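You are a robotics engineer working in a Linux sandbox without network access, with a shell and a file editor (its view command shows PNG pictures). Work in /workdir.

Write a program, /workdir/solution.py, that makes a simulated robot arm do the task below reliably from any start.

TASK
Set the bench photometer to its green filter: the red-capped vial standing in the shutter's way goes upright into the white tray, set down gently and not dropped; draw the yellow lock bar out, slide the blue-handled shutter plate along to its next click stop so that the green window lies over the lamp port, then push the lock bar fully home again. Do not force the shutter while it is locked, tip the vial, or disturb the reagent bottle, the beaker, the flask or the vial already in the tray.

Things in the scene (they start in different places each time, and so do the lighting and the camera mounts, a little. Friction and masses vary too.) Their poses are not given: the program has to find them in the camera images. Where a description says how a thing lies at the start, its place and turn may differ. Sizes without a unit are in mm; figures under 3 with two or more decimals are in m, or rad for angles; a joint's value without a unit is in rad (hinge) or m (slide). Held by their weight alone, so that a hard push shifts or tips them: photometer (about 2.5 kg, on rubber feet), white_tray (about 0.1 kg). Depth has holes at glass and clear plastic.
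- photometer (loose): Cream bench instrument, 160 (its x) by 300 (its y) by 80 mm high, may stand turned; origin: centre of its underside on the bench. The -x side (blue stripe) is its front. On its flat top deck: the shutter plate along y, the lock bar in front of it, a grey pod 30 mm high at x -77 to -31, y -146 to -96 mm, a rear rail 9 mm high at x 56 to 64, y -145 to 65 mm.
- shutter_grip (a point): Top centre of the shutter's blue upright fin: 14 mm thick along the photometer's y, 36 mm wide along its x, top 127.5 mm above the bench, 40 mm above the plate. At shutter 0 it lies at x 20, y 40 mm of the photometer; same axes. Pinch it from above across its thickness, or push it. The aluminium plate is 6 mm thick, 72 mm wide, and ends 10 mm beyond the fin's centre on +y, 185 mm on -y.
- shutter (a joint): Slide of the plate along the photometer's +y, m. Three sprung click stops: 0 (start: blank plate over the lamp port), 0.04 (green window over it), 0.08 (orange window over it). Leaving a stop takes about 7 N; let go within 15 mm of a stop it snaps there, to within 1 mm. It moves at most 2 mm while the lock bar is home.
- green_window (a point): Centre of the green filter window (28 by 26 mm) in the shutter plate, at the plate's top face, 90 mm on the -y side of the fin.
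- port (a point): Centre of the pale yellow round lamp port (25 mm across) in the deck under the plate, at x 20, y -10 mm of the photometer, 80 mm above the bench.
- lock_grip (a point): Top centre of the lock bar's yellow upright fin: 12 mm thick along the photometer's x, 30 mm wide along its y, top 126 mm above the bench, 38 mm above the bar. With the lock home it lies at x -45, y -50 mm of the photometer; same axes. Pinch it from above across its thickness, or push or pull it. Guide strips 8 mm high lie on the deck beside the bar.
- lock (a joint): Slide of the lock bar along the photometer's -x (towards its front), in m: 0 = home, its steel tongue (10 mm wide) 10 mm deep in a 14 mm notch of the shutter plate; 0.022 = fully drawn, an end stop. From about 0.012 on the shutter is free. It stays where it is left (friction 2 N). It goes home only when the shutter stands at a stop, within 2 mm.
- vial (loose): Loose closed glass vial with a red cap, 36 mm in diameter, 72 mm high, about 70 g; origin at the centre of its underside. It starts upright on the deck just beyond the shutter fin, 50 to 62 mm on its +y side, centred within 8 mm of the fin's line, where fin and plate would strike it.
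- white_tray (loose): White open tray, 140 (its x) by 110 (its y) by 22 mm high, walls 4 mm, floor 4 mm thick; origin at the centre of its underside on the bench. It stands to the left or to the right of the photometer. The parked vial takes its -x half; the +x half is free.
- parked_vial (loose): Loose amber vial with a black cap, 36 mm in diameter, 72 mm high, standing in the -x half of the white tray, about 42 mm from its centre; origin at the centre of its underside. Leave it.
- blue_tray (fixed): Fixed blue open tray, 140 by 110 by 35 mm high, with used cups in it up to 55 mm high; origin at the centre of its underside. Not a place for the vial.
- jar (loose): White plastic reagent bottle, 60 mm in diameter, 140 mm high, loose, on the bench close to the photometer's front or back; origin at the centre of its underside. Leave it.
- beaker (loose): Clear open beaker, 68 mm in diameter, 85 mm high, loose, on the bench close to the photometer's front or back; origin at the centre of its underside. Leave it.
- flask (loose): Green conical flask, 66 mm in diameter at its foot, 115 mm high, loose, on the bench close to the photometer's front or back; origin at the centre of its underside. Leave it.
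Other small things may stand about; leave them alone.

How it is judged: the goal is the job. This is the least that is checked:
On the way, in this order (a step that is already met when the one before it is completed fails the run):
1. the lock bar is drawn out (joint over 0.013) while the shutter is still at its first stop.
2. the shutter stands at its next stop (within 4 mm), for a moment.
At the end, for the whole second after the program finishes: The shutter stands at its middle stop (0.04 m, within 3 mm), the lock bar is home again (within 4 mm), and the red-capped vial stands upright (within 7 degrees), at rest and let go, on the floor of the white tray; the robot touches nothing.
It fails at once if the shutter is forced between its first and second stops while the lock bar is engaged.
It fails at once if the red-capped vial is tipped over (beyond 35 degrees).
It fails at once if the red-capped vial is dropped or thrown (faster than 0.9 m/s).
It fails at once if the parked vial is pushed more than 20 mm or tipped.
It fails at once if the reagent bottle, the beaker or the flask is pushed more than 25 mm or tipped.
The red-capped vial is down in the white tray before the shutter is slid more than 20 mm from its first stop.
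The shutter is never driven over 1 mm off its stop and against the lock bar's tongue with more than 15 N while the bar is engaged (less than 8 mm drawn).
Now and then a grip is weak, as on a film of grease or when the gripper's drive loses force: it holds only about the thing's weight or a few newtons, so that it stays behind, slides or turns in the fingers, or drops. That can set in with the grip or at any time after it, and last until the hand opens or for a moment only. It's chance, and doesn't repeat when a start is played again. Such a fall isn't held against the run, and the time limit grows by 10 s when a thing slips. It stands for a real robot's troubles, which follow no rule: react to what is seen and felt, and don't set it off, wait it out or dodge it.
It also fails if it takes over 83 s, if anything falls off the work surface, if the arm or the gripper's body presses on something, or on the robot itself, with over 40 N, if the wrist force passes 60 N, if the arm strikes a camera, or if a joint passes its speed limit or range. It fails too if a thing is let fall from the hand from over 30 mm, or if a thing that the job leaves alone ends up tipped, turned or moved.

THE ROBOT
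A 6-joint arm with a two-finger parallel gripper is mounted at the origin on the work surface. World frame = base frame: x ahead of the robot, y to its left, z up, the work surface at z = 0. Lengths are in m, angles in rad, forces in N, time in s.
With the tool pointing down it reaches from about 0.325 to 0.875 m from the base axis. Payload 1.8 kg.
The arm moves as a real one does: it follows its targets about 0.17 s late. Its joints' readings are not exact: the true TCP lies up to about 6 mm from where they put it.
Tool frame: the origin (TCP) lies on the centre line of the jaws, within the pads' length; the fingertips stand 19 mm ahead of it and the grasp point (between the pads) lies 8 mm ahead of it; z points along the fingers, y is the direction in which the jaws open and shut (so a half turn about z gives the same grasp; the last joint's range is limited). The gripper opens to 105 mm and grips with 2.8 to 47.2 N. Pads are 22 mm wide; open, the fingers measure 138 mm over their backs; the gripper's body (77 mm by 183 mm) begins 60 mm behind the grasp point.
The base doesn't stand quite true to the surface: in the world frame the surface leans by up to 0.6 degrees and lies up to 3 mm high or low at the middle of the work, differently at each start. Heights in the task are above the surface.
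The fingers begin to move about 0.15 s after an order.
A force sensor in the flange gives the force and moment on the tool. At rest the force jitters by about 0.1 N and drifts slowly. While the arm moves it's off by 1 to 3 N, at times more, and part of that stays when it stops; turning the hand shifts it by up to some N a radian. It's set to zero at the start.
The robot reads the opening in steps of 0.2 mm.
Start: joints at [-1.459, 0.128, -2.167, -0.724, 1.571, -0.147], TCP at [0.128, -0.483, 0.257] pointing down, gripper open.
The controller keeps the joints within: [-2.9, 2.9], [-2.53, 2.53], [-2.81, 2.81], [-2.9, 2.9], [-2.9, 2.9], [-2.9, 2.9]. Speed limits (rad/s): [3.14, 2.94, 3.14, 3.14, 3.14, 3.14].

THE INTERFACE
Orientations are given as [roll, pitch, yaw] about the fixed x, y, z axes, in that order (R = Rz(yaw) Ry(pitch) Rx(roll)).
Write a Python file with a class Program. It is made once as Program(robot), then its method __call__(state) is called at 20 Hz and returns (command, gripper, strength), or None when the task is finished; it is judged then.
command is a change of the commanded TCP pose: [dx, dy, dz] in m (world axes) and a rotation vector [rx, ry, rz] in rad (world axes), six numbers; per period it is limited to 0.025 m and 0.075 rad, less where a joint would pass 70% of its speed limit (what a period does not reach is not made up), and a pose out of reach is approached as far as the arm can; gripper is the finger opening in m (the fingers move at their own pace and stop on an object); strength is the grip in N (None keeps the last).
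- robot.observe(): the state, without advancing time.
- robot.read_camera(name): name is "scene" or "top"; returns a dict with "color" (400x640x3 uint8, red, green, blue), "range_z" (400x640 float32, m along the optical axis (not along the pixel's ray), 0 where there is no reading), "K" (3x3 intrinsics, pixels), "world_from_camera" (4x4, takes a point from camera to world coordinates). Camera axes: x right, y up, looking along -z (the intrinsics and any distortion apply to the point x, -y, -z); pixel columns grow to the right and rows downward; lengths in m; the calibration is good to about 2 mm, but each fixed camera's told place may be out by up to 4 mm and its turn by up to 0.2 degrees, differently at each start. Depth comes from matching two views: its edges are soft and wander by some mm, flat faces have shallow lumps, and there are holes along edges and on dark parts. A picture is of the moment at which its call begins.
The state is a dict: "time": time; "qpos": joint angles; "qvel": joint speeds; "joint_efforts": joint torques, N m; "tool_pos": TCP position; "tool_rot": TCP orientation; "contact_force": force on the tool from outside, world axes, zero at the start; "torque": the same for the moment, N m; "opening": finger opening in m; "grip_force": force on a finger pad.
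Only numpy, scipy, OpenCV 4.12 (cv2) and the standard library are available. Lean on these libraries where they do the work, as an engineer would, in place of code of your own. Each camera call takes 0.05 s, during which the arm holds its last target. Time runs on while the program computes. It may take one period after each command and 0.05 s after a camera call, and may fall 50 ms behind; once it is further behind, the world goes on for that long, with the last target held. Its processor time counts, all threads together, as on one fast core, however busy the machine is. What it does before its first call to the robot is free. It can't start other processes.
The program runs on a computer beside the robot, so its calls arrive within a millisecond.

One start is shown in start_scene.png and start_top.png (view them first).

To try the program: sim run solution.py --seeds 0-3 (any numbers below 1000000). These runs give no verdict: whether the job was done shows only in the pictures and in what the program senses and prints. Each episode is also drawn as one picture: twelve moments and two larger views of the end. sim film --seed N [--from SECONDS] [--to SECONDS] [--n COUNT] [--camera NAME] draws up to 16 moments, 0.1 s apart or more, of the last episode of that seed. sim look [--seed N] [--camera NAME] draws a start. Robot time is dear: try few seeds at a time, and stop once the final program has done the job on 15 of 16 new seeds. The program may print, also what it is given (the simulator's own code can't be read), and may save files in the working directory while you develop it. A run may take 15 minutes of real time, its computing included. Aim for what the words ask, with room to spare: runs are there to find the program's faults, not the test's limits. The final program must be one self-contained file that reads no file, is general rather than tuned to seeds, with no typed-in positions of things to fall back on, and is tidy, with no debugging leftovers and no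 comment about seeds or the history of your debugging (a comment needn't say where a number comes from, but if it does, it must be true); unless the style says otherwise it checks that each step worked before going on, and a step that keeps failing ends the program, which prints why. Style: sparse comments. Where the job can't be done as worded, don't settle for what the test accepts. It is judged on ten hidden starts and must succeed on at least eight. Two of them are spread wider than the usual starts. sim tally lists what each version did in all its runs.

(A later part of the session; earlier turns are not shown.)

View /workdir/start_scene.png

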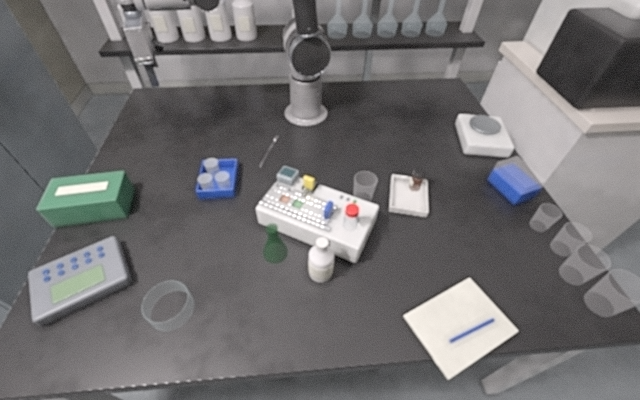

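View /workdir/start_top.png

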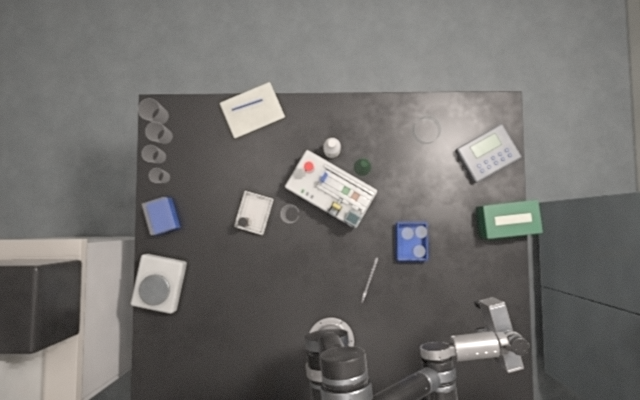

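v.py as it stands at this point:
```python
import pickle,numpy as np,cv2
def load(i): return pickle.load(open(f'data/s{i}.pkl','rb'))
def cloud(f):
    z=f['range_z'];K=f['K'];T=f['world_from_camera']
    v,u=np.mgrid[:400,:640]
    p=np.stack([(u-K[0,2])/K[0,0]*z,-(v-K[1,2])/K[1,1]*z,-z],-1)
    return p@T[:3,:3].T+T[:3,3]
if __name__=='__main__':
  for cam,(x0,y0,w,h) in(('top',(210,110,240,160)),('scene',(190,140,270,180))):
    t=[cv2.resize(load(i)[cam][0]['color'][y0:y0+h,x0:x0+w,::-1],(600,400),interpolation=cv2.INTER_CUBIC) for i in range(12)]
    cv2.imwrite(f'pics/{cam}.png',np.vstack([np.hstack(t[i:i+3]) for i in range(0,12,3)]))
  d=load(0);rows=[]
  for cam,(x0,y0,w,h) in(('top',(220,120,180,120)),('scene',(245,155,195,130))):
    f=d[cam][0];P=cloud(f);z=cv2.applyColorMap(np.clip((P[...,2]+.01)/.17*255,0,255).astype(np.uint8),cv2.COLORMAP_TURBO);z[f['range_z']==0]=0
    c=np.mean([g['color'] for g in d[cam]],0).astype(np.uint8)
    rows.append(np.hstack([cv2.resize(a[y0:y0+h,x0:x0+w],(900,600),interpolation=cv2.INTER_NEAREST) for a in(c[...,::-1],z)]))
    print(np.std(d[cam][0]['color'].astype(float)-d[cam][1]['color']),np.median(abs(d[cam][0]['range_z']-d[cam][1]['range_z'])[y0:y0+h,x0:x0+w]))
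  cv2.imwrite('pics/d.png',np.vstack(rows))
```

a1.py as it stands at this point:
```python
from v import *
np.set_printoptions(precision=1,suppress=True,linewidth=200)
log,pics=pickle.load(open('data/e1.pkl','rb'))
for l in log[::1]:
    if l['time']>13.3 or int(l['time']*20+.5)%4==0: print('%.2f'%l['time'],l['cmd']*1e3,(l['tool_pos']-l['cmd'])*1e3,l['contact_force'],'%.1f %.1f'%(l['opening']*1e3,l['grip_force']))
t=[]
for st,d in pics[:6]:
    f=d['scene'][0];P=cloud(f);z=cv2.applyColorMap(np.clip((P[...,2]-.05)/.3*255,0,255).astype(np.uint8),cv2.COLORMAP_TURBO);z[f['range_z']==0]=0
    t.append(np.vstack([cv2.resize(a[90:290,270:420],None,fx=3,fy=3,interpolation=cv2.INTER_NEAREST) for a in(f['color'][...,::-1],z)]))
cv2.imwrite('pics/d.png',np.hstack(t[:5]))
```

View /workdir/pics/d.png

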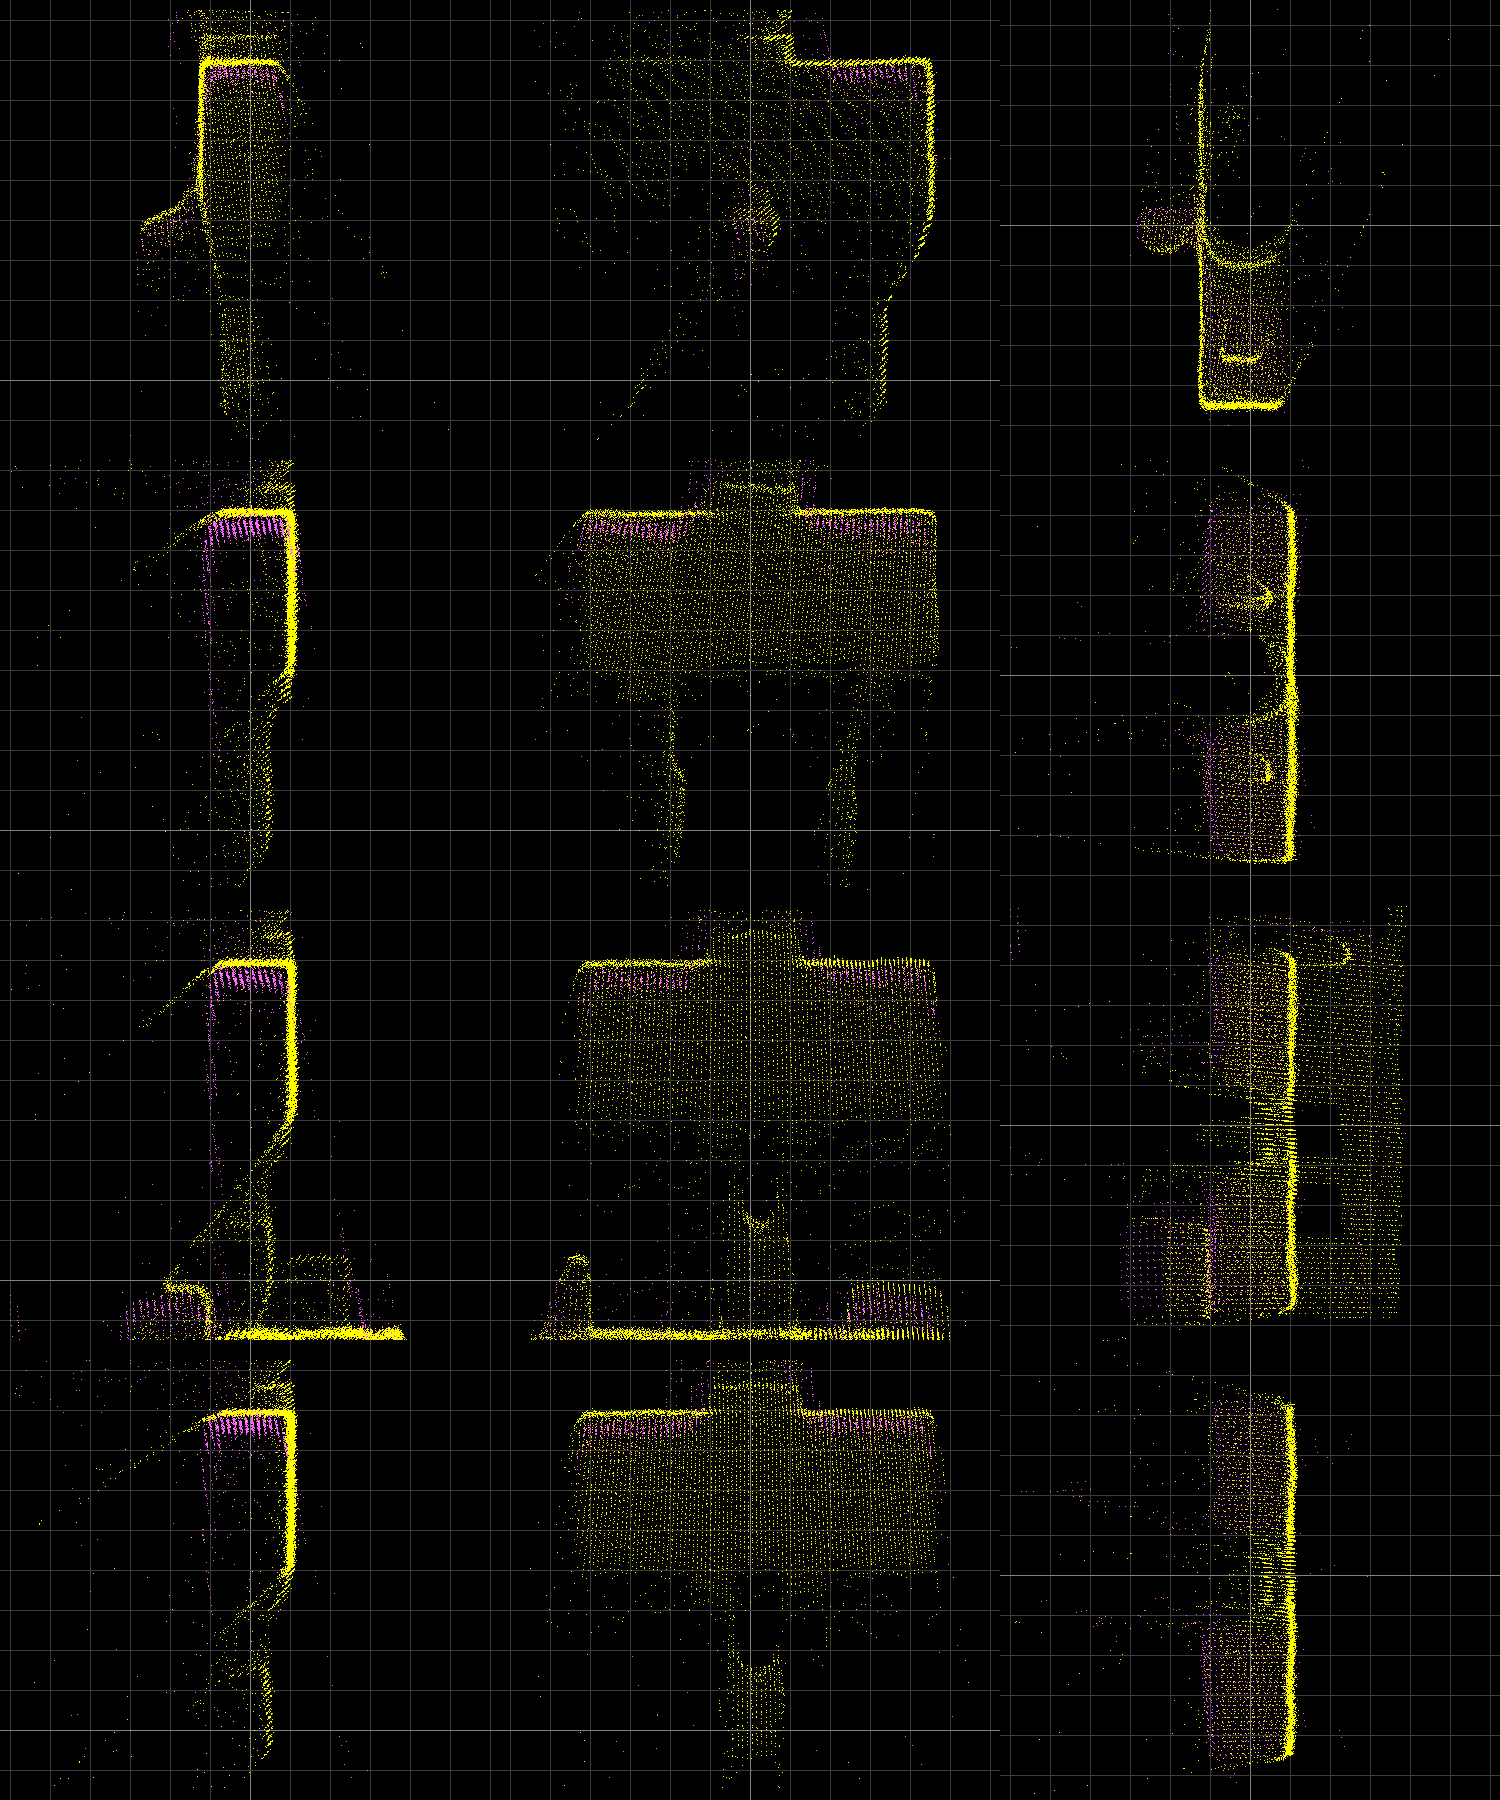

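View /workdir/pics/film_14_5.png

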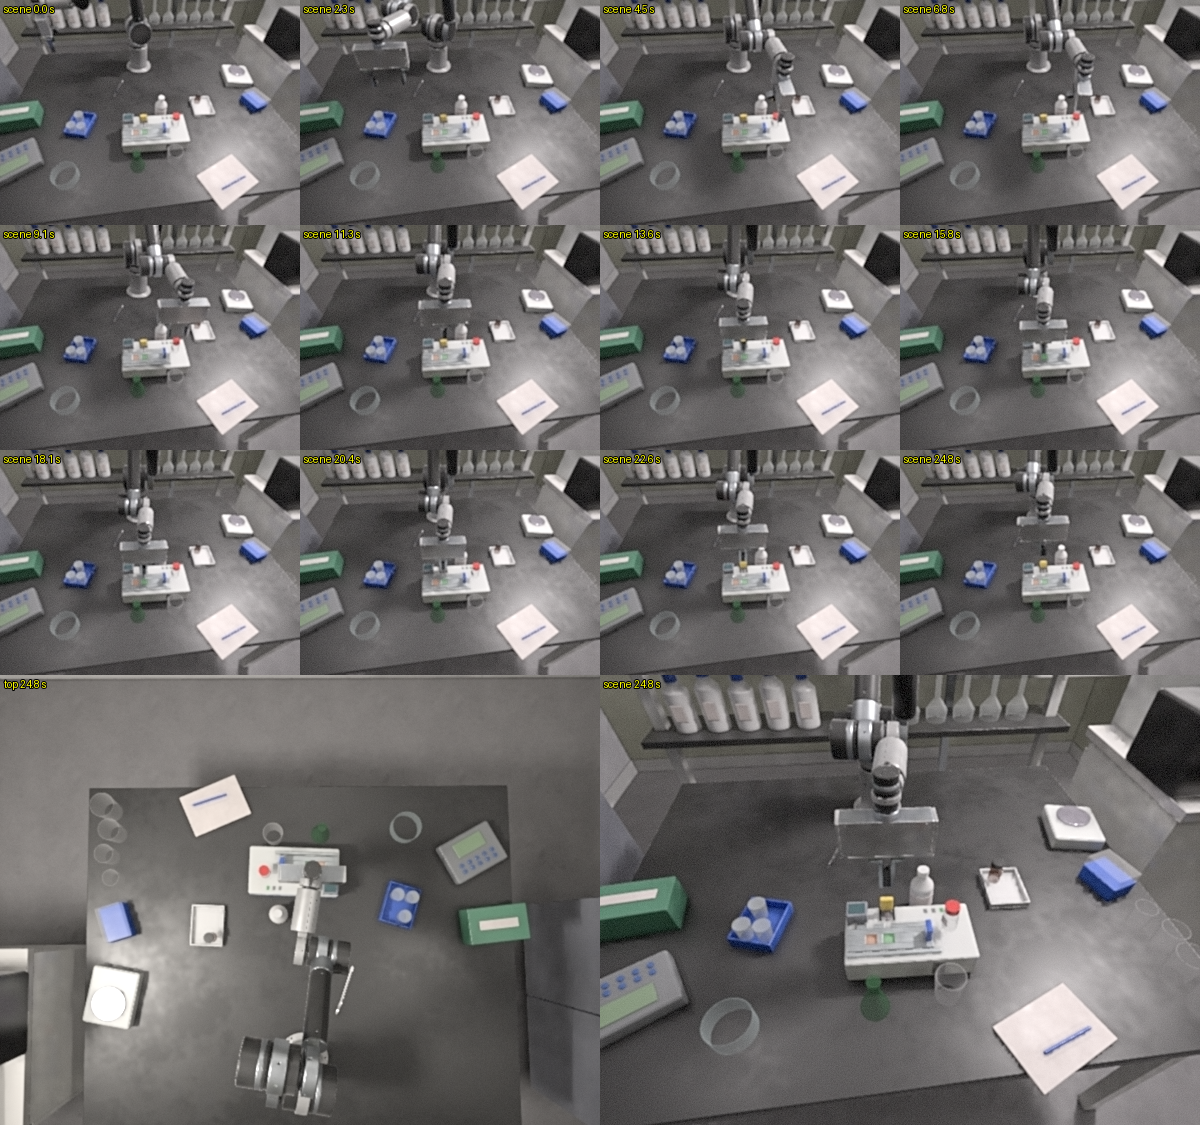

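```bash
cd /workdir; cat > solution.py <<'E'
"""Set the photometer to its green filter: clear the vial, unlock, slide the shutter, lock."""
import cv2
import numpy as np
from scipy import ndimage
from scipy.spatial.transform import Rotation

DT = 0.05
UP = np.array([0.0, 0.0, 1.0])
TRIES = 3

# Photometer frame, with shutter and lock at 0.
DECK = 0.080
MARKS = {"blue": (0.020, 0.040, 0.110), "yellow": (-0.045, -0.050, 0.110), "green": (0.020, -0.050, 0.086)}
FIN_TOP = 0.1275
LOCK_TRAVEL, LOCK_HALF = 0.022, 0.006
SHUTTER_STEP, SHUTTER_HALF = 0.040, 0.007

VIAL_RADIUS, VIAL_HEIGHT, CAP_CENTRE = 0.018, 0.072, 0.0655
TRAY_HALF, TRAY_FLOOR, TRAY_RIM = np.array([0.070, 0.055]), 0.004, 0.022
TRAY_SPOT = 0.031

# Tool frame.
TIP, PAD_HALF, FINGER = 0.019, 0.011, 0.0165
BODY_HALF, BODY_TOP, BODY_BOTTOM, BRACKET = np.array([0.021, 0.0915]), 0.156, 0.052, 0.056

HOLD_HEIGHT = 0.048
GRIP = 25.0
HOVER = 0.21
PUSH_HEIGHT = 0.105 + TIP

MIN_CHROMA = {"red": 0.25, "blue": 0.10, "yellow": 0.09, "green": 0.05}


class Fault(Exception):
    """A step went wrong."""


def heading(v):
    return np.arctan2(v[1], v[0])


def wrap(angle, period=2 * np.pi):
    return (angle + period / 2) % period - period / 2


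def direction(angle):
    return np.array([np.cos(angle), np.sin(angle), 0.0])


def grid(xs, ys, z):
    return np.stack(np.broadcast_arrays(np.asarray(xs)[:, None], np.asarray(ys)[None], z), -1)


def at_height(p, z):
    return np.array([p[0], p[1], z])


class Frame:
    """An upright frame on the bench."""

    def __init__(self, origin, yaw):
        self.origin, self.yaw = np.asarray(origin, float), yaw
        self.x, self.y = direction(yaw), direction(yaw + np.pi / 2)
        self.axes = np.array([self.x, self.y, UP])

    def world(self, p):
        return self.origin + np.asarray(p) @ self.axes

    def local(self, p):
        return (p - self.origin) @ self.axes.T


class View:
    """Averaged pictures of one camera; `shift` corrects its told place."""

    def __init__(self, shots, shift, bench=None):
        self.K = shots[0]["K"]
        self.rot = shots[0]["world_from_camera"][:3, :3]
        self.eye = shots[0]["world_from_camera"][:3, 3] + shift
        self.color = np.mean([s["color"] for s in shots], 0, dtype=np.float32)
        depths = np.array([s["range_z"] for s in shots])
        count = (depths > 0).sum(0)
        self.valid = 2 * count > len(shots)
        self.depth = depths.sum(0) / np.maximum(count, 1)
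        v, u = np.indices(self.depth.shape)
        self.points = self.eye + self.ray(u, v) * self.depth[..., None]
        reach = np.hypot(self.points[..., 0], self.points[..., 1])
        self.near = self.valid & (reach > 0.25) & (reach < 0.95) & (self.points[..., 0] > 0.15)
        self.bench = self.fit_bench() if bench is None else bench
        self.height = self.points[..., 2] - self.bench_z(self.points)

    def fit_bench(self):
        p = self.points[self.near & (np.abs(self.points[..., 2]) < 0.03) & (np.abs(self.points[..., 1]) < 0.45)][::5]
        rows = np.c_[p[:, :2], np.ones(len(p))]
        keep = np.ones(len(p), bool)
        for _ in range(4):
            plane = np.linalg.lstsq(rows[keep], p[keep, 2], rcond=None)[0]
            error = p[:, 2] - rows @ plane
            keep = np.abs(error) < 2.5 * error[keep].std()
        return plane

    def bench_z(self, p):
        return p[..., :2] @ self.bench[:2] + self.bench[2]

    def ray(self, u, v):
        x, y = (u - self.K[0, 2]) / self.K[0, 0], (self.K[1, 2] - v) / self.K[1, 1]
        return np.stack([x, y, -np.ones_like(x)], -1) @ self.rot.T

    def hit(self, u, v, height):
        """Where a pixel's ray is `height` above the bench."""
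        ray = self.ray(u, v)
        length = (self.bench_z(self.eye) + height - self.eye[2]) / (ray[..., 2] - ray[..., :2] @ self.bench[:2])
        return self.eye + ray * length[..., None]

    def pixel(self, p):
        q = (p - self.eye) @ self.rot
        return self.K[0, 2] - self.K[0, 0] * q[..., 0] / q[..., 2], self.K[1, 2] + self.K[1, 1] * q[..., 1] / q[..., 2]

    def sample(self, image, p):
        u, v = self.pixel(p)
        return cv2.remap(image.astype(np.float32), u.astype(np.float32), v.astype(np.float32), cv2.INTER_LINEAR)

    def around(self, p, radius):
        """Mask of the pixels that look within `radius` of a point."""
        u, v = self.pixel(p)
        size = radius * self.K[0, 0] / ((self.eye - p) @ self.rot[:, 2])
        return cv2.circle(np.zeros(self.depth.shape, np.uint8), (int(round(u)), int(round(v))), int(size), 1, -1) > 0

    def blob(self, colour, region, white):
        """Centre (u, v) and mask of the strongest patch of a colour in a region, or None."""
        r, g, b = cv2.split(self.color * np.float32(white.mean() / white))
        chroma = {"red": lambda: r - np.maximum(g, b) - np.abs(g - b),
                  "blue": lambda: b - np.maximum(r, g),
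                  "yellow": lambda: np.minimum(r, g) - b - np.abs(r - g) / 2,
                  "green": lambda: g - np.maximum(r, b)}[colour]()
        chroma = cv2.GaussianBlur(chroma / (np.maximum(np.maximum(r, g), b) + 10), (0, 0), 0.8) * region
        peak = chroma.max()
        if peak < MIN_CHROMA[colour]:
            return None
        labels = cv2.connectedComponents((chroma > 0.45 * peak).astype(np.uint8))[1]
        mask = labels == labels.flat[chroma.argmax()]
        if mask.sum() < 12:
            return None
        v, u = np.nonzero(mask)
        weight = np.minimum(chroma[mask] - 0.4 * peak, 0.25 * peak)
        return np.average(u, weights=weight), np.average(v, weights=weight), mask

    def mark(self, colour, region, white, height):
        found = self.blob(colour, region, white)
        return None if found is None else self.hit(found[0], found[1], height)


def find_deck(view):
    """Mask of the raised patch whose area is most like the photometer's, and its colour."""
    raised = (view.near & (view.height > DECK - 0.015) & (view.height < DECK + 0.08)).astype(np.uint8)
    count, labels = cv2.connectedComponents(cv2.morphologyEx(raised, cv2.MORPH_CLOSE, np.ones((3, 3))))
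    if count < 2:
        raise Fault("the photometer is not in sight")
    areas = np.bincount(labels.ravel(), ((view.depth / view.K[0, 0]) ** 2).ravel())[1:]
    deck = ndimage.binary_fill_holes(labels == 1 + np.argmin(np.abs(areas - 0.160 * 0.300)))
    return deck, np.median(view.color[deck], 0)


def fit_photometer(view, marks):
    model = np.array([MARKS[name] for name in marks]) * [1, 1, 0]
    seen = np.array(list(marks.values())) * [1, 1, 0]
    a, b = model - model.mean(0), seen - seen.mean(0)
    frame = Frame(np.zeros(3), np.arctan2(np.cross(a, b)[:, 2].sum(), (a * b).sum()))
    origin = seen.mean(0) - frame.world(model.mean(0))
    if np.abs(frame.world(model) + origin - seen).max() > 0.008:
        raise Fault("the coloured marks do not match the photometer")
    return Frame(at_height(origin, view.bench_z(origin)), frame.yaw)


def find_photometer(top, deck, white):
    marks = {name: top.mark(name, deck, white, MARKS[name][2]) for name in ("blue", "yellow")}
    if any(p is None for p in marks.values()):
        raise Fault("the photometer's handles are not in sight")
    window = fit_photometer(top, marks).world(MARKS["green"])
    window = top.mark("green", top.around(window, 0.028), white, MARKS["green"][2])
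    if window is not None:
        marks["green"] = window
    return fit_photometer(top, marks), marks


def find_tray(top, deck, white):
    """Match the tray's outline in a plan view of what is low and bright; +x is the free half."""
    cell = 0.003
    tall = cv2.dilate((deck | (top.valid & (top.height > 0.05))).astype(np.uint8), np.ones((3, 3))) > 0
    brightness = np.clip(top.color.mean(-1) / white.mean(), 0.35, 0.9)
    plan = grid(np.arange(0.12, 0.98, cell), np.arange(-0.7, 0.7, cell), 0.0)
    plan[..., 2] = top.bench_z(plan) + TRAY_RIM
    picture = top.sample(np.where(tall, 0.35, brightness), plan)
    offsets = np.arange(-36, 37) * cell
    best = (0.0, None)
    for yaw in np.radians(np.arange(0, 180, 5)):
        outside = (np.abs(Frame(np.zeros(3), yaw).local(grid(offsets, offsets, 0.0))[..., :2]) - TRAY_HALF).max(-1)
        inner, outer = (outside < 0) & (outside > -0.015), (outside > 0) & (outside < 0.015)
        score = cv2.filter2D(picture, -1, np.float32(inner / inner.sum() - outer / outer.sum()))
        i = np.unravel_index(score.argmax(), score.shape)
        if score[i] > best[0]:
            best = (score[i], Frame(plan[i] - TRAY_RIM * UP, yaw))
    if best[0] < 0.2:
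        raise Fault("the white tray is not in sight")
    tray = best[1]
    half = grid(np.linspace(0.015, 0.06, 12), np.linspace(-0.04, 0.04, 20), 0.04)
    ahead, behind = (top.sample(brightness, tray.world(half * [s, 1, 1])).mean() for s in (1, -1))
    return tray if ahead > behind else Frame(tray.origin, tray.yaw + np.pi)


def find_obstacles(top, deck, photometer, tray, cap):
    """Points on the tops of everything but the red-capped vial."""
    solid = top.points[top.near & (top.height > 0.03) & (top.height < 0.2)]
    solid = solid[np.linalg.norm((solid - cap)[:, :2], axis=1) > VIAL_RADIUS + 0.012]
    v, u = np.nonzero(cv2.morphologyEx((~top.valid & ~deck).astype(np.uint8), cv2.MORPH_OPEN, np.ones((5, 5))))
    glass = top.hit(u, v, 0.06) + 0.055 * UP
    glass = glass[(np.abs(tray.local(glass)[:, :2]) > TRAY_HALF + 0.015).any(1) & (np.linalg.norm(glass, axis=1) < 1)]
    span = np.linspace(-1, 1, 9)
    fins = [photometer.world(grid(MARKS[name][0] + dx * span, MARKS[name][1] + dy * span, FIN_TOP))
            for name, dx, dy in (("blue", 0.018, SHUTTER_HALF), ("yellow", LOCK_HALF, 0.015))]
    parked = tray.world(grid(-0.042 + VIAL_RADIUS * span, 0.04 * span, TRAY_FLOOR + VIAL_HEIGHT))
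    return np.vstack([solid, glass] + [p.reshape(-1, 3) for p in fins + [parked]])


def hand_error(view, pos, rot):
    """Offset of the gripper's body as a camera sees it from where the joints put it."""
    cloud = (view.points[view.valid] - pos) @ rot
    cloud = cloud[np.linalg.norm(cloud + [0, 0, 0.12], axis=1) < 0.15]
    flip = np.r_[np.sign(((view.eye - pos) @ rot)[:2]), -1]
    cloud = cloud * flip
    faces = np.r_[BODY_HALF, BODY_TOP]
    error = np.zeros(3)
    for band in (0.016, 0.008, 0.004):
        x, y, z = (cloud - error).T
        wall = (z > 0.09) & (z < BODY_TOP - 0.012)
        patches = (wall & (np.abs(y) < 0.07), wall & (np.abs(x) < 0.013), (np.abs(x) < 0.013) & (y > 0.04) & (y < 0.08))
        for axis, patch in enumerate(patches):
            gaps = cloud[patch, axis] - faces[axis]
            gaps = gaps[np.abs(gaps - error[axis]) < band]
            if len(gaps) < 10:
                raise Fault("the scene camera does not see the gripper")
            error[axis] = np.median(gaps)
    return rot @ (error * flip)


def orientation(yaw, tilt=0.0):
    """Tool pointing down, its x along `yaw`, its fingers swung by `tilt` towards that heading."""
    return Rotation.from_euler("xyz", [np.pi, -tilt, yaw])


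def sweep(a, b, share):
    """A point on the way from a to b, going round the base."""
    radius, angle, z = (1 - share) * np.array([np.hypot(*a[:2]), heading(a), a[2]]) \
        + share * np.array([np.hypot(*b[:2]), heading(b), b[2]])
    return radius * direction(angle) + z * UP


def clearance(obstacles, pos, yaw, opening, tilt=0.0):
    """Least distance from the hand, or from the space behind it, to the obstacles."""
    p = orientation(yaw, tilt).inv().apply(obstacles - pos)
    x, y, z = p[:, 0], np.abs(p[:, 1]), p[:, 2]
    parts = ((np.abs(x) - PAD_HALF, np.abs(y - (opening + FINGER) / 2) - FINGER / 2, z - TIP),
             (np.abs(x) - BODY_HALF[0], y - BODY_HALF[1], z + BODY_BOTTOM),
             (np.abs(x + BRACKET / 2) - BRACKET / 2, y - 0.02, z + BODY_BOTTOM))
    return min(np.linalg.norm(np.maximum(part, 0), axis=0).min(initial=1.0) for part in parts)


class Program:
    def __init__(self, robot):
        self.robot = robot
        self.script = self.run()
        self.opening = 0.07
        self.holding = False
        self.shift = {"scene": np.zeros(3), "top": np.zeros(3)}
        self.bench = {}
        self.white = {}

    def __call__(self, state):
        self.state = state
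        try:
            return next(self.script, None)
        except Fault as fault:
            print("Stopped:", fault)
            return None

    # Motion

    def adopt_measured_pose(self):
        self.pos = np.array(self.state["tool_pos"])
        self.rot = Rotation.from_euler("xyz", self.state["tool_rot"])

    def command(self, pos, rot):
        change = np.r_[pos - self.pos, (rot * self.rot.inv()).as_rotvec()]
        self.pos, self.rot = np.array(pos), rot
        return change, self.opening, GRIP

    def wait(self, seconds):
        for _ in range(round(seconds / DT)):
            yield self.command(self.pos, self.rot)

    def glide(self, goal, yaw=None, speed=0.3, limit=20.0):
        """Smooth move with `speed` at its peak; backs off if the force changes by `limit`."""
        start, yaw0 = self.pos, self.yaw
        yaw = yaw0 if yaw is None else yaw
        distance = np.linalg.norm(goal - start)
        duration = max(1.5 * distance / speed, np.sqrt(6 * distance / 1.0), 1.5 * abs(yaw - yaw0) / 1.2, 0.2)
        rest = np.array(self.state["contact_force"])
        for t in np.linspace(0, 1, int(duration / DT) + 2)[1:]:
            share = t * t * (3 - 2 * t)
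            self.yaw = yaw0 + share * (yaw - yaw0)
            yield self.command(sweep(start, goal, share), orientation(self.yaw))
            if np.linalg.norm(self.state["contact_force"] - rest) > limit:
                yield self.command(self.state["tool_pos"] - 0.004 * (goal - start) / max(distance, 1e-6), self.rot)
                yield from self.wait(0.4)
                raise Fault("the hand ran into something")

    def move(self, goal, yaw=None, **options):
        """Glide, settle and check the arrival."""
        for _ in range(2):
            yield from self.glide(goal, yaw, **options)
            yield from self.wait(0.3)
            turn = Rotation.from_euler("xyz", self.state["tool_rot"]) * self.rot.inv()
            if np.linalg.norm(self.state["tool_pos"] - goal) < 0.005 and turn.magnitude() < 0.03:
                return
            yield from self.wait(0.3)
            self.adopt_measured_pose()
        raise Fault("the arm does not reach its target")

    def rise(self, z=HOVER):
        if self.pos[2] < z:
            yield from self.glide(at_height(self.pos, z), speed=0.2, limit=30.0)

    def press(self, way, legs, force):
        """Advance along `way` by legs of (length, speed) until resisted by `force`; tell whether it was."""
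        rest = np.array(self.state["contact_force"])
        for length, speed in legs:
            for _ in range(round(length / speed / DT)):
                yield self.command(self.pos + way * speed * DT, self.rot)
                if (rest - self.state["contact_force"]) @ way > force:
                    return True
        return False

    def set_jaws(self, opening):
        self.opening = opening
        yield from self.wait(0.25)
        for _ in range(30):
            before = self.state["opening"]
            yield from self.wait(0.1)
            if abs(self.state["opening"] - before) < 0.0005:
                return

    def best_yaw(self, pos, opening, preferred):
        """The yaw nearest to `preferred` that leaves the hand room at `pos`."""
        nearby = self.obstacles[np.linalg.norm((self.obstacles - pos)[:, :2], axis=1) < 0.13]
        yaws = heading(pos) + np.radians(np.arange(-130, 131, 10))
        room = np.array([clearance(nearby, pos, yaw, opening) for yaw in yaws])
        best = np.argmax(np.minimum(room, 0.018) - 0.002 * np.abs(yaws - preferred))
        if room[best] < 0.003:
            raise Fault("there is no room for the hand")
        return yaws[best]

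    # Seeing

    def shots(self, name, count=2):
        return [self.robot.read_camera(name) for _ in range(count)]

    def view(self, name, count=2):
        return View(self.shots(name, count), self.shift[name], self.bench.get(name))

    def survey(self, shots):
        """Find everything from above, with the top camera brought in line with the scene camera."""
        scene, top = View(shots["scene"], self.shift["scene"]), View(shots["top"], self.shift["top"])
        deck, self.white["top"] = find_deck(top)
        photometer, marks = find_photometer(top, deck, self.white["top"])
        self.white["scene"] = np.median(scene.color[scene.around(photometer.world([0, 0, DECK]), 0.05)], 0)
        marks["red"] = top.mark("red", ndimage.binary_dilation(deck, iterations=5), self.white["top"], DECK + CAP_CENTRE)
        if marks["red"] is None:
            raise Fault("the red-capped vial is not on the photometer")
        gaps = []
        for name, p in marks.items():
            seen = scene.mark(name, scene.around(p, 0.04), self.white["scene"], p[2] - top.bench_z(p))
            if seen is not None:
                gaps.append(seen - p)
        if len(gaps) < 2:
            raise Fault("the scene camera does not see the photometer")
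        gap = np.median(gaps, 0)
        tray = find_tray(top, deck, self.white["top"])
        self.obstacles = find_obstacles(top, deck, photometer, tray, marks["red"]) + gap
        self.photometer = Frame(photometer.origin + gap, photometer.yaw)
        self.tray = Frame(at_height(tray.origin + gap, scene.bench_z(tray.origin + gap)), tray.yaw)
        self.vial = marks["red"] + gap - CAP_CENTRE * UP
        self.scene_eye = scene.eye
        self.bench = {"scene": scene.bench, "top": top.bench}
        self.shift_camera("top", gap)

    def shift_camera(self, name, by):
        self.shift[name] = self.shift[name] + by
        self.bench[name] = self.bench[name] + [0, 0, by[2] - self.bench[name][:2] @ by[:2]]

    def calibrate(self):
        """Show the hand corner-on to the scene camera and take the survey into the arm's own coordinates."""
        spot = at_height(self.vial, HOVER)
        for side in (1, -1):
            yield from self.move(spot, heading(self.scene_eye - spot) + side * np.radians(45))
            state = self.robot.observe()
            try:
                error = hand_error(self.view("scene", 3), state["tool_pos"],
                                   Rotation.from_euler("xyz", state["tool_rot"]).as_matrix())
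                break
            except Fault:
                if side < 0:
                    raise
        for name in self.shift:
            self.shift_camera(name, -error)
        for points in (self.photometer.origin, self.tray.origin, self.vial, self.obstacles):
            points -= error

    def stand_aside(self):
        """Take the arm out of both cameras' way."""
        yield from self.rise()
        side = heading(self.photometer.origin) - np.sign(self.photometer.local(self.tray.origin)[1]) * 0.8
        yield from self.move(0.42 * direction(side) + 0.25 * UP, side)

    def read_slides(self):
        """The (lock, shutter) travels, from the handles' and the window's places relative to each other."""
        for attempt in range(2):
            for name in ("scene", "top"):
                view = self.view(name)
                seen = {}
                for colour, travel, radius in (("yellow", (-LOCK_TRAVEL / 2, 0, 0), 0.045),
                                               ("blue", (0, SHUTTER_STEP, 0), 0.07),
                                               ("green", (0, SHUTTER_STEP / 2, 0), 0.04)):
                    region = view.around(self.photometer.world(np.add(MARKS[colour], travel)), radius)
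                    p = view.mark(colour, region, self.white[name], MARKS[colour][2])
                    if p is not None:
                        seen[colour] = self.photometer.local(p) - MARKS[colour]
                lock = seen.pop("yellow", None)
                if lock is not None and seen:
                    plate = min(seen.values(), key=lambda p: abs(p[0]))
                    if abs(plate[0]) < 0.008 and abs(lock[1]) < 0.008:
                        return plate[0] - lock[0], plate[1] - lock[1]
            if attempt == 0:
                yield from self.stand_aside()
        raise Fault("the lock and the shutter are not in sight")

    def find_cap(self, expected):
        """Centre of the red cap if it is seen near `expected`, else None."""
        for name in ("scene", "top"):
            view = self.view(name)
            found = view.blob("red", view.around(expected, 0.05), self.white[name])
            if found is not None and (found[2] & view.valid).sum() > 10:
                top = np.percentile(view.height[found[2] & view.valid], 70)
                return view.hit(found[0], found[1], top - (VIAL_HEIGHT - CAP_CENTRE))
        return None

    # The vial

    def grasp_vial(self):
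        hold = self.vial + HOLD_HEIGHT * UP
        self.opening = 0.066
        yaw = self.best_yaw(hold, self.opening, self.yaw)
        yield from self.move(at_height(hold, HOVER), yaw)
        yield from self.glide(self.vial + (VIAL_HEIGHT + TIP + 0.01) * UP)
        yield from self.move(hold, speed=0.06, limit=8.0)
        yield from self.set_jaws(0.0)
        if abs(self.state["opening"] - 2 * VIAL_RADIUS) > 0.004:
            raise Fault("the jaws did not close on the vial")

    def carry(self, motion):
        """Run a motion, watching that the vial stays between the fingers."""
        for command in motion:
            yield command
            if self.state["opening"] < 2 * VIAL_RADIUS - 0.006:
                raise Fault("the vial slipped from the fingers")

    def deliver_vial(self):
        spot = self.tray.world([TRAY_SPOT, 0, TRAY_FLOOR])
        hold = spot + HOLD_HEIGHT * UP
        release = 2 * VIAL_RADIUS + 0.02
        yaw = self.best_yaw(hold, release, heading(self.scene_eye - hold))
        way = np.array([sweep(self.pos, hold, share) for share in np.linspace(0, 1, 30)])
        beneath = np.linalg.norm(self.obstacles[:, None, :2] - way[:, :2], axis=2).min(1) < 0.055
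        z = self.obstacles[beneath, 2].max(initial=DECK) + 0.03 + HOLD_HEIGHT
        yield from self.carry(self.glide(at_height(self.pos, z), speed=0.12))
        yield from self.carry(self.move(at_height(hold, z), yaw, speed=0.25))
        yield from self.carry(self.move(hold + 0.04 * UP, speed=0.15))
        yield from self.press(-UP, [(0.032, 0.025), (0.018, 0.01)], 2.5)
        yield from self.set_jaws(release)
        yield from self.rise()
        return spot

    def clear_vial(self):
        yield from self.grasp_vial()
        spot = yield from self.deliver_vial()
        yield from self.wait(0.3)
        cap = self.find_cap(spot + CAP_CENTRE * UP)
        print("cap", cap, spot + CAP_CENTRE * UP)

    # The slides, pushed with the shut fingers

    def hover(self, x, y):
        self.opening = 0.0
        spot = self.photometer.world([x, y, HOVER])
        yield from self.rise(spot[2] - 0.05)
        yield from self.move(spot, heading(spot) + wrap(self.photometer.yaw - heading(spot), np.pi))

    def push(self, face, way, travel, overrun, force):
        """Come down behind a handle and push it; `face` is where the TCP is at first touch.

        Gives how far the hand went past `face` and whether it was stopped there.
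        """
        gap, slow = 0.008, min(travel, 0.005)
        start = self.photometer.local(face - gap * way)
        yield from self.hover(*start[:2])
        yield from self.glide(self.photometer.world(at_height(start, FIN_TOP + TIP + 0.012)))
        yield from self.move(face - gap * way, speed=0.06, limit=8.0)
        stopped = yield from self.press(way, [(gap + travel - slow, 0.02), (slow + overrun, 0.008)], force)
        yield from self.wait(0.3)
        went = (self.state["tool_pos"] - face) @ way
        yield from self.glide(self.pos - 0.007 * way, limit=30.0)
        yield from self.wait(0.15)
        return went, stopped

    def push_lock(self, now, goal):
        sign = 1 if goal < LOCK_TRAVEL / 2 else -1
        x, y, _ = MARKS["yellow"]
        face = self.photometer.world([x - now - sign * (LOCK_HALF + PAD_HALF), y, PUSH_HEIGHT])
        went, stopped = yield from self.push(face, sign * self.photometer.x, abs(goal - now), 0.008, 7.0)
        print("lock", went, stopped)
        return stopped and went > abs(goal - now) - 0.006

    def push_shutter(self, now):
        sign = 1 if now < SHUTTER_STEP else -1
        x, y, _ = MARKS["blue"]
        face = self.photometer.world([x, y + now - sign * (SHUTTER_HALF + FINGER), PUSH_HEIGHT])
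        r = yield from self.push(face, sign * self.photometer.y, abs(SHUTTER_STEP - now) - 0.003, 0.0, 13.0)
        print("shutter", r)

    def inspect(self):
        yield from self.rise(self.photometer.origin[2] + HOVER)
        yield from self.wait(0.25)
        r = yield from self.read_slides()
        print("slides", r)
        return r

    def set_lock(self, goal):
        now = LOCK_TRAVEL - goal
        for _ in range(TRIES):
            felt = yield from self.push_lock(now, goal)
            now, shutter = yield from self.inspect()
            if felt and abs(now - goal) < 0.006:
                return shutter
            now = np.clip(now, 0, LOCK_TRAVEL)
        raise Fault("the lock bar does not " + ("come out" if goal else "go home"))

    def set_shutter(self):
        now = 0.0
        for _ in range(TRIES):
            yield from self.push_shutter(now)
            _, now = yield from self.inspect()
            if abs(now - SHUTTER_STEP) < 0.007:
                return
        raise Fault("the shutter does not go to the green stop")

    def run(self):
        self.adopt_measured_pose()
        self.yaw = self.state["tool_rot"][2]
        self.survey({name: self.shots(name, 3) for name in ("scene", "top")})
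        yield from self.calibrate()
        yield from self.clear_vial()
        yield from self.set_lock(LOCK_TRAVEL)
        yield from self.set_shutter()
        yield from self.set_lock(0.0)
        print("Done.")
E
cat > t1.py <<'E'
from v import *
import solution as S,time
np.set_printoptions(precision=1,suppress=True,linewidth=200)
t=[]
for i in range(12):
    d=load(i);p=S.Program(None);t0=time.process_time();p.survey(d);dt=time.process_time()-t0
    top=S.View(d['top'],p.shift['top']);im=cv2.resize(d['top'][0]['color'][...,::-1],None,fx=3,fy=3,interpolation=cv2.INTER_CUBIC)
    def px(q): u,v=top.pixel(q);return (np.stack([u,v],-1)*3+1).round().astype(np.int32)
    sq=np.array([[1,1,0],[1,-1,0],[-1,-1,0],[-1,1,0]])
    cv2.polylines(im,[px(p.photometer.world(sq*[.08,.15,0]+[0,0,.08])),px(p.tray.world(sq*[.07,.055,0]+[0,0,.022]))],True,(0,0,255))
    spot=p.tray.world([S.TRAY_SPOT,0,.004]);cv2.circle(im,tuple(px(spot)),14,(0,160,0));cv2.circle(im,tuple(px(p.vial+[0,0,.07])),15,(255,0,0))
    for h,op,pref in((p.vial+S.UP*.048,.066,.8),(spot+S.UP*.048,.056,S.heading(p.scene_eye-spot))):
        y=p.best_yaw(h,op,pref);print('  ',round(np.degrees(y)),round(S.clearance(p.obstacles,h,y,op)*1e3),end='')
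        cv2.polylines(im,[px(S.Frame(h,y).world(sq*[.021,.0915,0]))],True,(0,255,255))
    print(i,round(dt,2),p.shift['top']*1e3,p.photometer.origin*1e3,round(np.degrees(p.photometer.yaw),1),p.photometer.local(p.vial)*1e3,p.tray.origin*1e3)
    t.append(im[340:790,620:1400])
cv2.imwrite('pics/d.png',cv2.resize(np.vstack([np.hstack(t[i:i+3]) for i in range(0,12,3)]),None,fx=.85,fy=.85,interpolation=cv2.INTER_AREA))
E
python3 t1.py
```

View /workdir/pics/d.png

```text
   44 23   22 250 0.39 [-7.4 -1.3  7.8] [577.4  54.1   8.4] -5.1 [ 24.2 104.6  80.7] [ 382.6 -335.3    6.2]
   80 19   -27 211 0.5 [ 2.  -7.5 -2.6] [460.7  61.2  -2.5] 31.5 [ 22.7 100.   80.7] [443.  315.5  -1.8]
   -31 20   22 252 0.47 [-8.9  3.7 -5.8] [557.6  -3.3  -3.1] -9.4 [-15.5  91.5  80.7] [ 468.1 -267.3   -6. ]
   46 22   24 273 0.38 [-3.4  4.  -6.4] [492.3  29.8  -5.3] 23.0 [-25.1 113.3  79.3] [ 518.6 -273.    -5.6]
   14 19   -29 244 0.35 [-0.9  2.5  1.7] [590.8  44.3   4.6] -26.4 [-31.2 111.6  79.7] [395.1 370.5   6.2]
   71 21   -36 205 0.37 [-1.7 -0.8  7.8] [635.1  22.5  -1.5] -2.6 [-11.1  95.5  80.9] [454.3 325.2   1.3]
   43 19   -26 296 0.46 [2.8 3.  5. ] [688.4 -71.1   2.9] 4.1 [  1.4 111.   80. ] [398.8 299.    5.5]
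   44 22   -37 267 0.39 [1.8 2.5 6.6] [522.  137.1   5.4] -7.8 [ 10.  107.9  81.1] [550.8 388.5   7.8]
   12 21   -30 268 0.5 [ 3.3  0.7 -3.6] [553.3 114.5  -3.4] 41.2 [ -1.8 108.1  80.3] [411.3 380.7  -3.8]
   42 18   10 209 0.44 [-8.3  0.1  0.9] [500.9  87.7   0.9] 13.9 [ 31.5 112.4  79.6] [ 432.7 -366.9    1.4]
   50 23   29 2710 0.43 [-1.2  3.3 -4.3] [509.3 -88.    0.8] -37.5 [-10.  103.3  80.2] [ 454.8 -426.7   -0.5]
   50 21   30 2711 0.44 [ 2.6 -1.3 -1.2] [534.6  89.4  -2.4] -13.6 [-14.7 111.6  79.6] [ 467.6 -425.3   -0.7]
```

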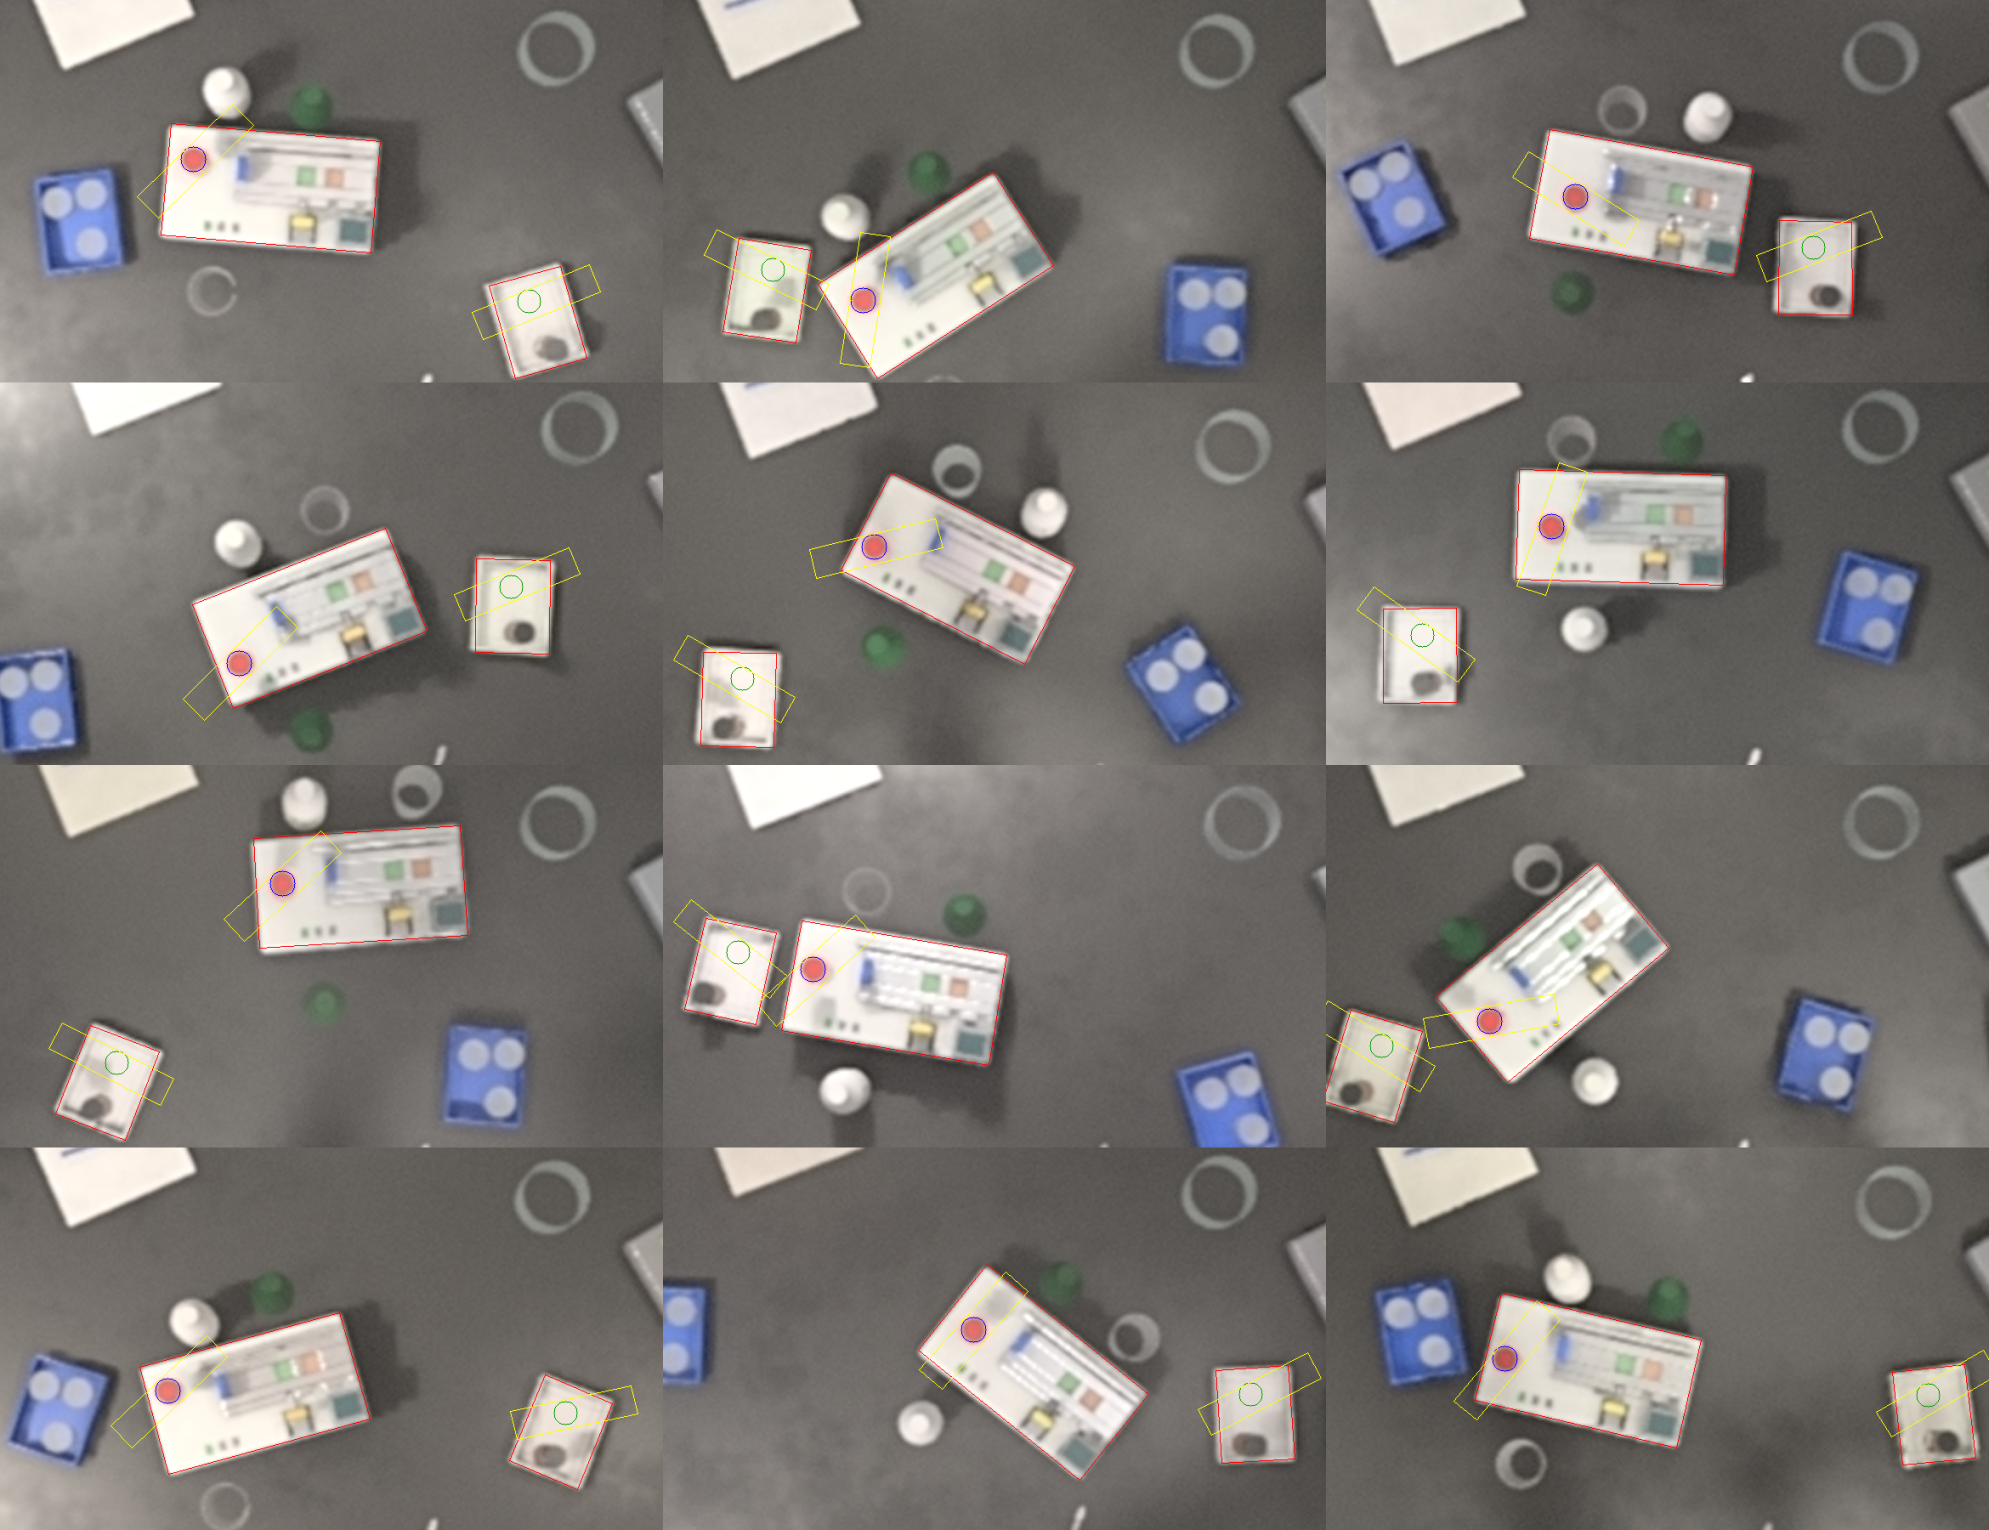

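```bash
cd /workdir; cat > hook.py <<'E'


import pickle as _pk
np.set_printoptions(precision=4,suppress=True,linewidth=200)
_P=Program; _he=hand_error
def hand_error(*a):
    e=_he(*a); print('hand error',e*1e3); return e
class _R:
    def __init__(s,r): s.r=r; s.pics=[]; s.t=0
    def observe(s): return s.r.observe()
    def read_camera(s,n):
        f=s.r.read_camera(n); s.pics.append((s.t,n,f)); return f
class Program(_P):
    def __init__(s,r): s._r=_R(r); super().__init__(s._r); s._log=[]
    def __call__(s,st):
        s._r.t=st['time']; out=super().__call__(st)
        g=s.script; names=[]
        while g is not None and getattr(g,'gi_frame',None): names.append(g.gi_code.co_name); g=g.gi_yieldfrom
        s._log.append(dict(st,cmd=s.pos.copy(),ph='/'.join(names[1:])))
        if out is None:
            k=int(abs(s._r.pics[0][2]['world_from_camera'][0,3])*1e6)%100000; print('log',k,'t',st['time'])
            _pk.dump((s._log,s._r.pics,{a:getattr(s,a,None) for a in('shift','bench','white')},[(f.origin,f.yaw) for f in(s.photometer,s.tray)]),open('/workdir/data/r%d.pkl'%k,'wb'))
        return out
E
cat > go.sh <<'E'
cat solution.py hook.py > dbg.py; sim run dbg.py --seeds $1
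E
sh go.sh 0-2
```

```text
seed 0: ran (41.79 s, 0.19 s of it while the program computed)
  peaks (forces smoothed over 0.04 s; joint_speed as a share of its limit): {'wrist_N': 18.66, 'joint_speed': 0.32}
  printed:
    hand error [-1.5537 -2.9418  8.5493]
    cap [ 0.4127 -0.3268  0.0654] [ 0.4172 -0.3243  0.0672]
    lock 0.02235918602089697 True
    slides (np.float64(0.021938452137435515), np.float64(0.0010187445104362092))
    shutter (np.float64(0.036354424202135346), False)
    slides (np.float64(0.022847386157146207), np.float64(0.04001255442695074))
    lock 0.022567093600261632 True
    slides (np.float64(0.0002793082406635332), np.float64(0.041469835173265086))
    Done.
    log 28336 t 40.3917
seed 1: ran (41.32 s, 0.42 s of it while the program computed)
  peaks (forces smoothed over 0.04 s; joint_speed as a share of its limit): {'wrist_N': 18.29, 'joint_speed': 0.49}
  printed:
    hand error [-0.8157 -1.9274 -1.3815]
    cap [0.4824 0.3133 0.0667] [0.4743 0.312  0.069 ]
    lock 0.02491908369190542 True
    slides (np.float64(0.024137104351347756), np.float64(-0.0018323379489472366))
    shutter (np.float64(0.0363356733517964), False)
    slides (np.float64(0.020804065718421506), np.float64(0.041301948708248014))
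    lock 0.01991029280719658 True
    slides (np.float64(0.002067275029755837), np.float64(0.03896298970223238))
    Done.
    log 36132 t 39.9167
seed 2: ran (40.78 s, 0.38 s of it while the program computed)
  peaks (forces smoothed over 0.04 s; joint_speed as a share of its limit): {'wrist_N': 23.69, 'joint_speed': 0.38}
  printed:
    hand error [-1.4596 -0.1159  1.4299]
    cap [ 0.4986 -0.2669  0.0619] [ 0.5006 -0.2672  0.062 ]
    lock 0.021779017838689584 True
    slides (np.float64(0.022874426504391025), np.float64(0.0007804107596219648))
    shutter (np.float64(0.03639746413803728), False)
    slides (np.float64(0.0231426872390471), np.float64(0.04042423865904794))
    lock 0.023075426819075776 True
    slides (np.float64(0.00096576737709873), np.float64(0.03952238862978849))
    Done.
    log 46823 t 39.3167
seed 0 drawn, picture: /workdir/pics/film_17_0.png
seed 1 drawn, picture: /workdir/pics/film_17_1.png
seed 2 drawn, picture: /workdir/pics/film_17_2.png
3 run
```

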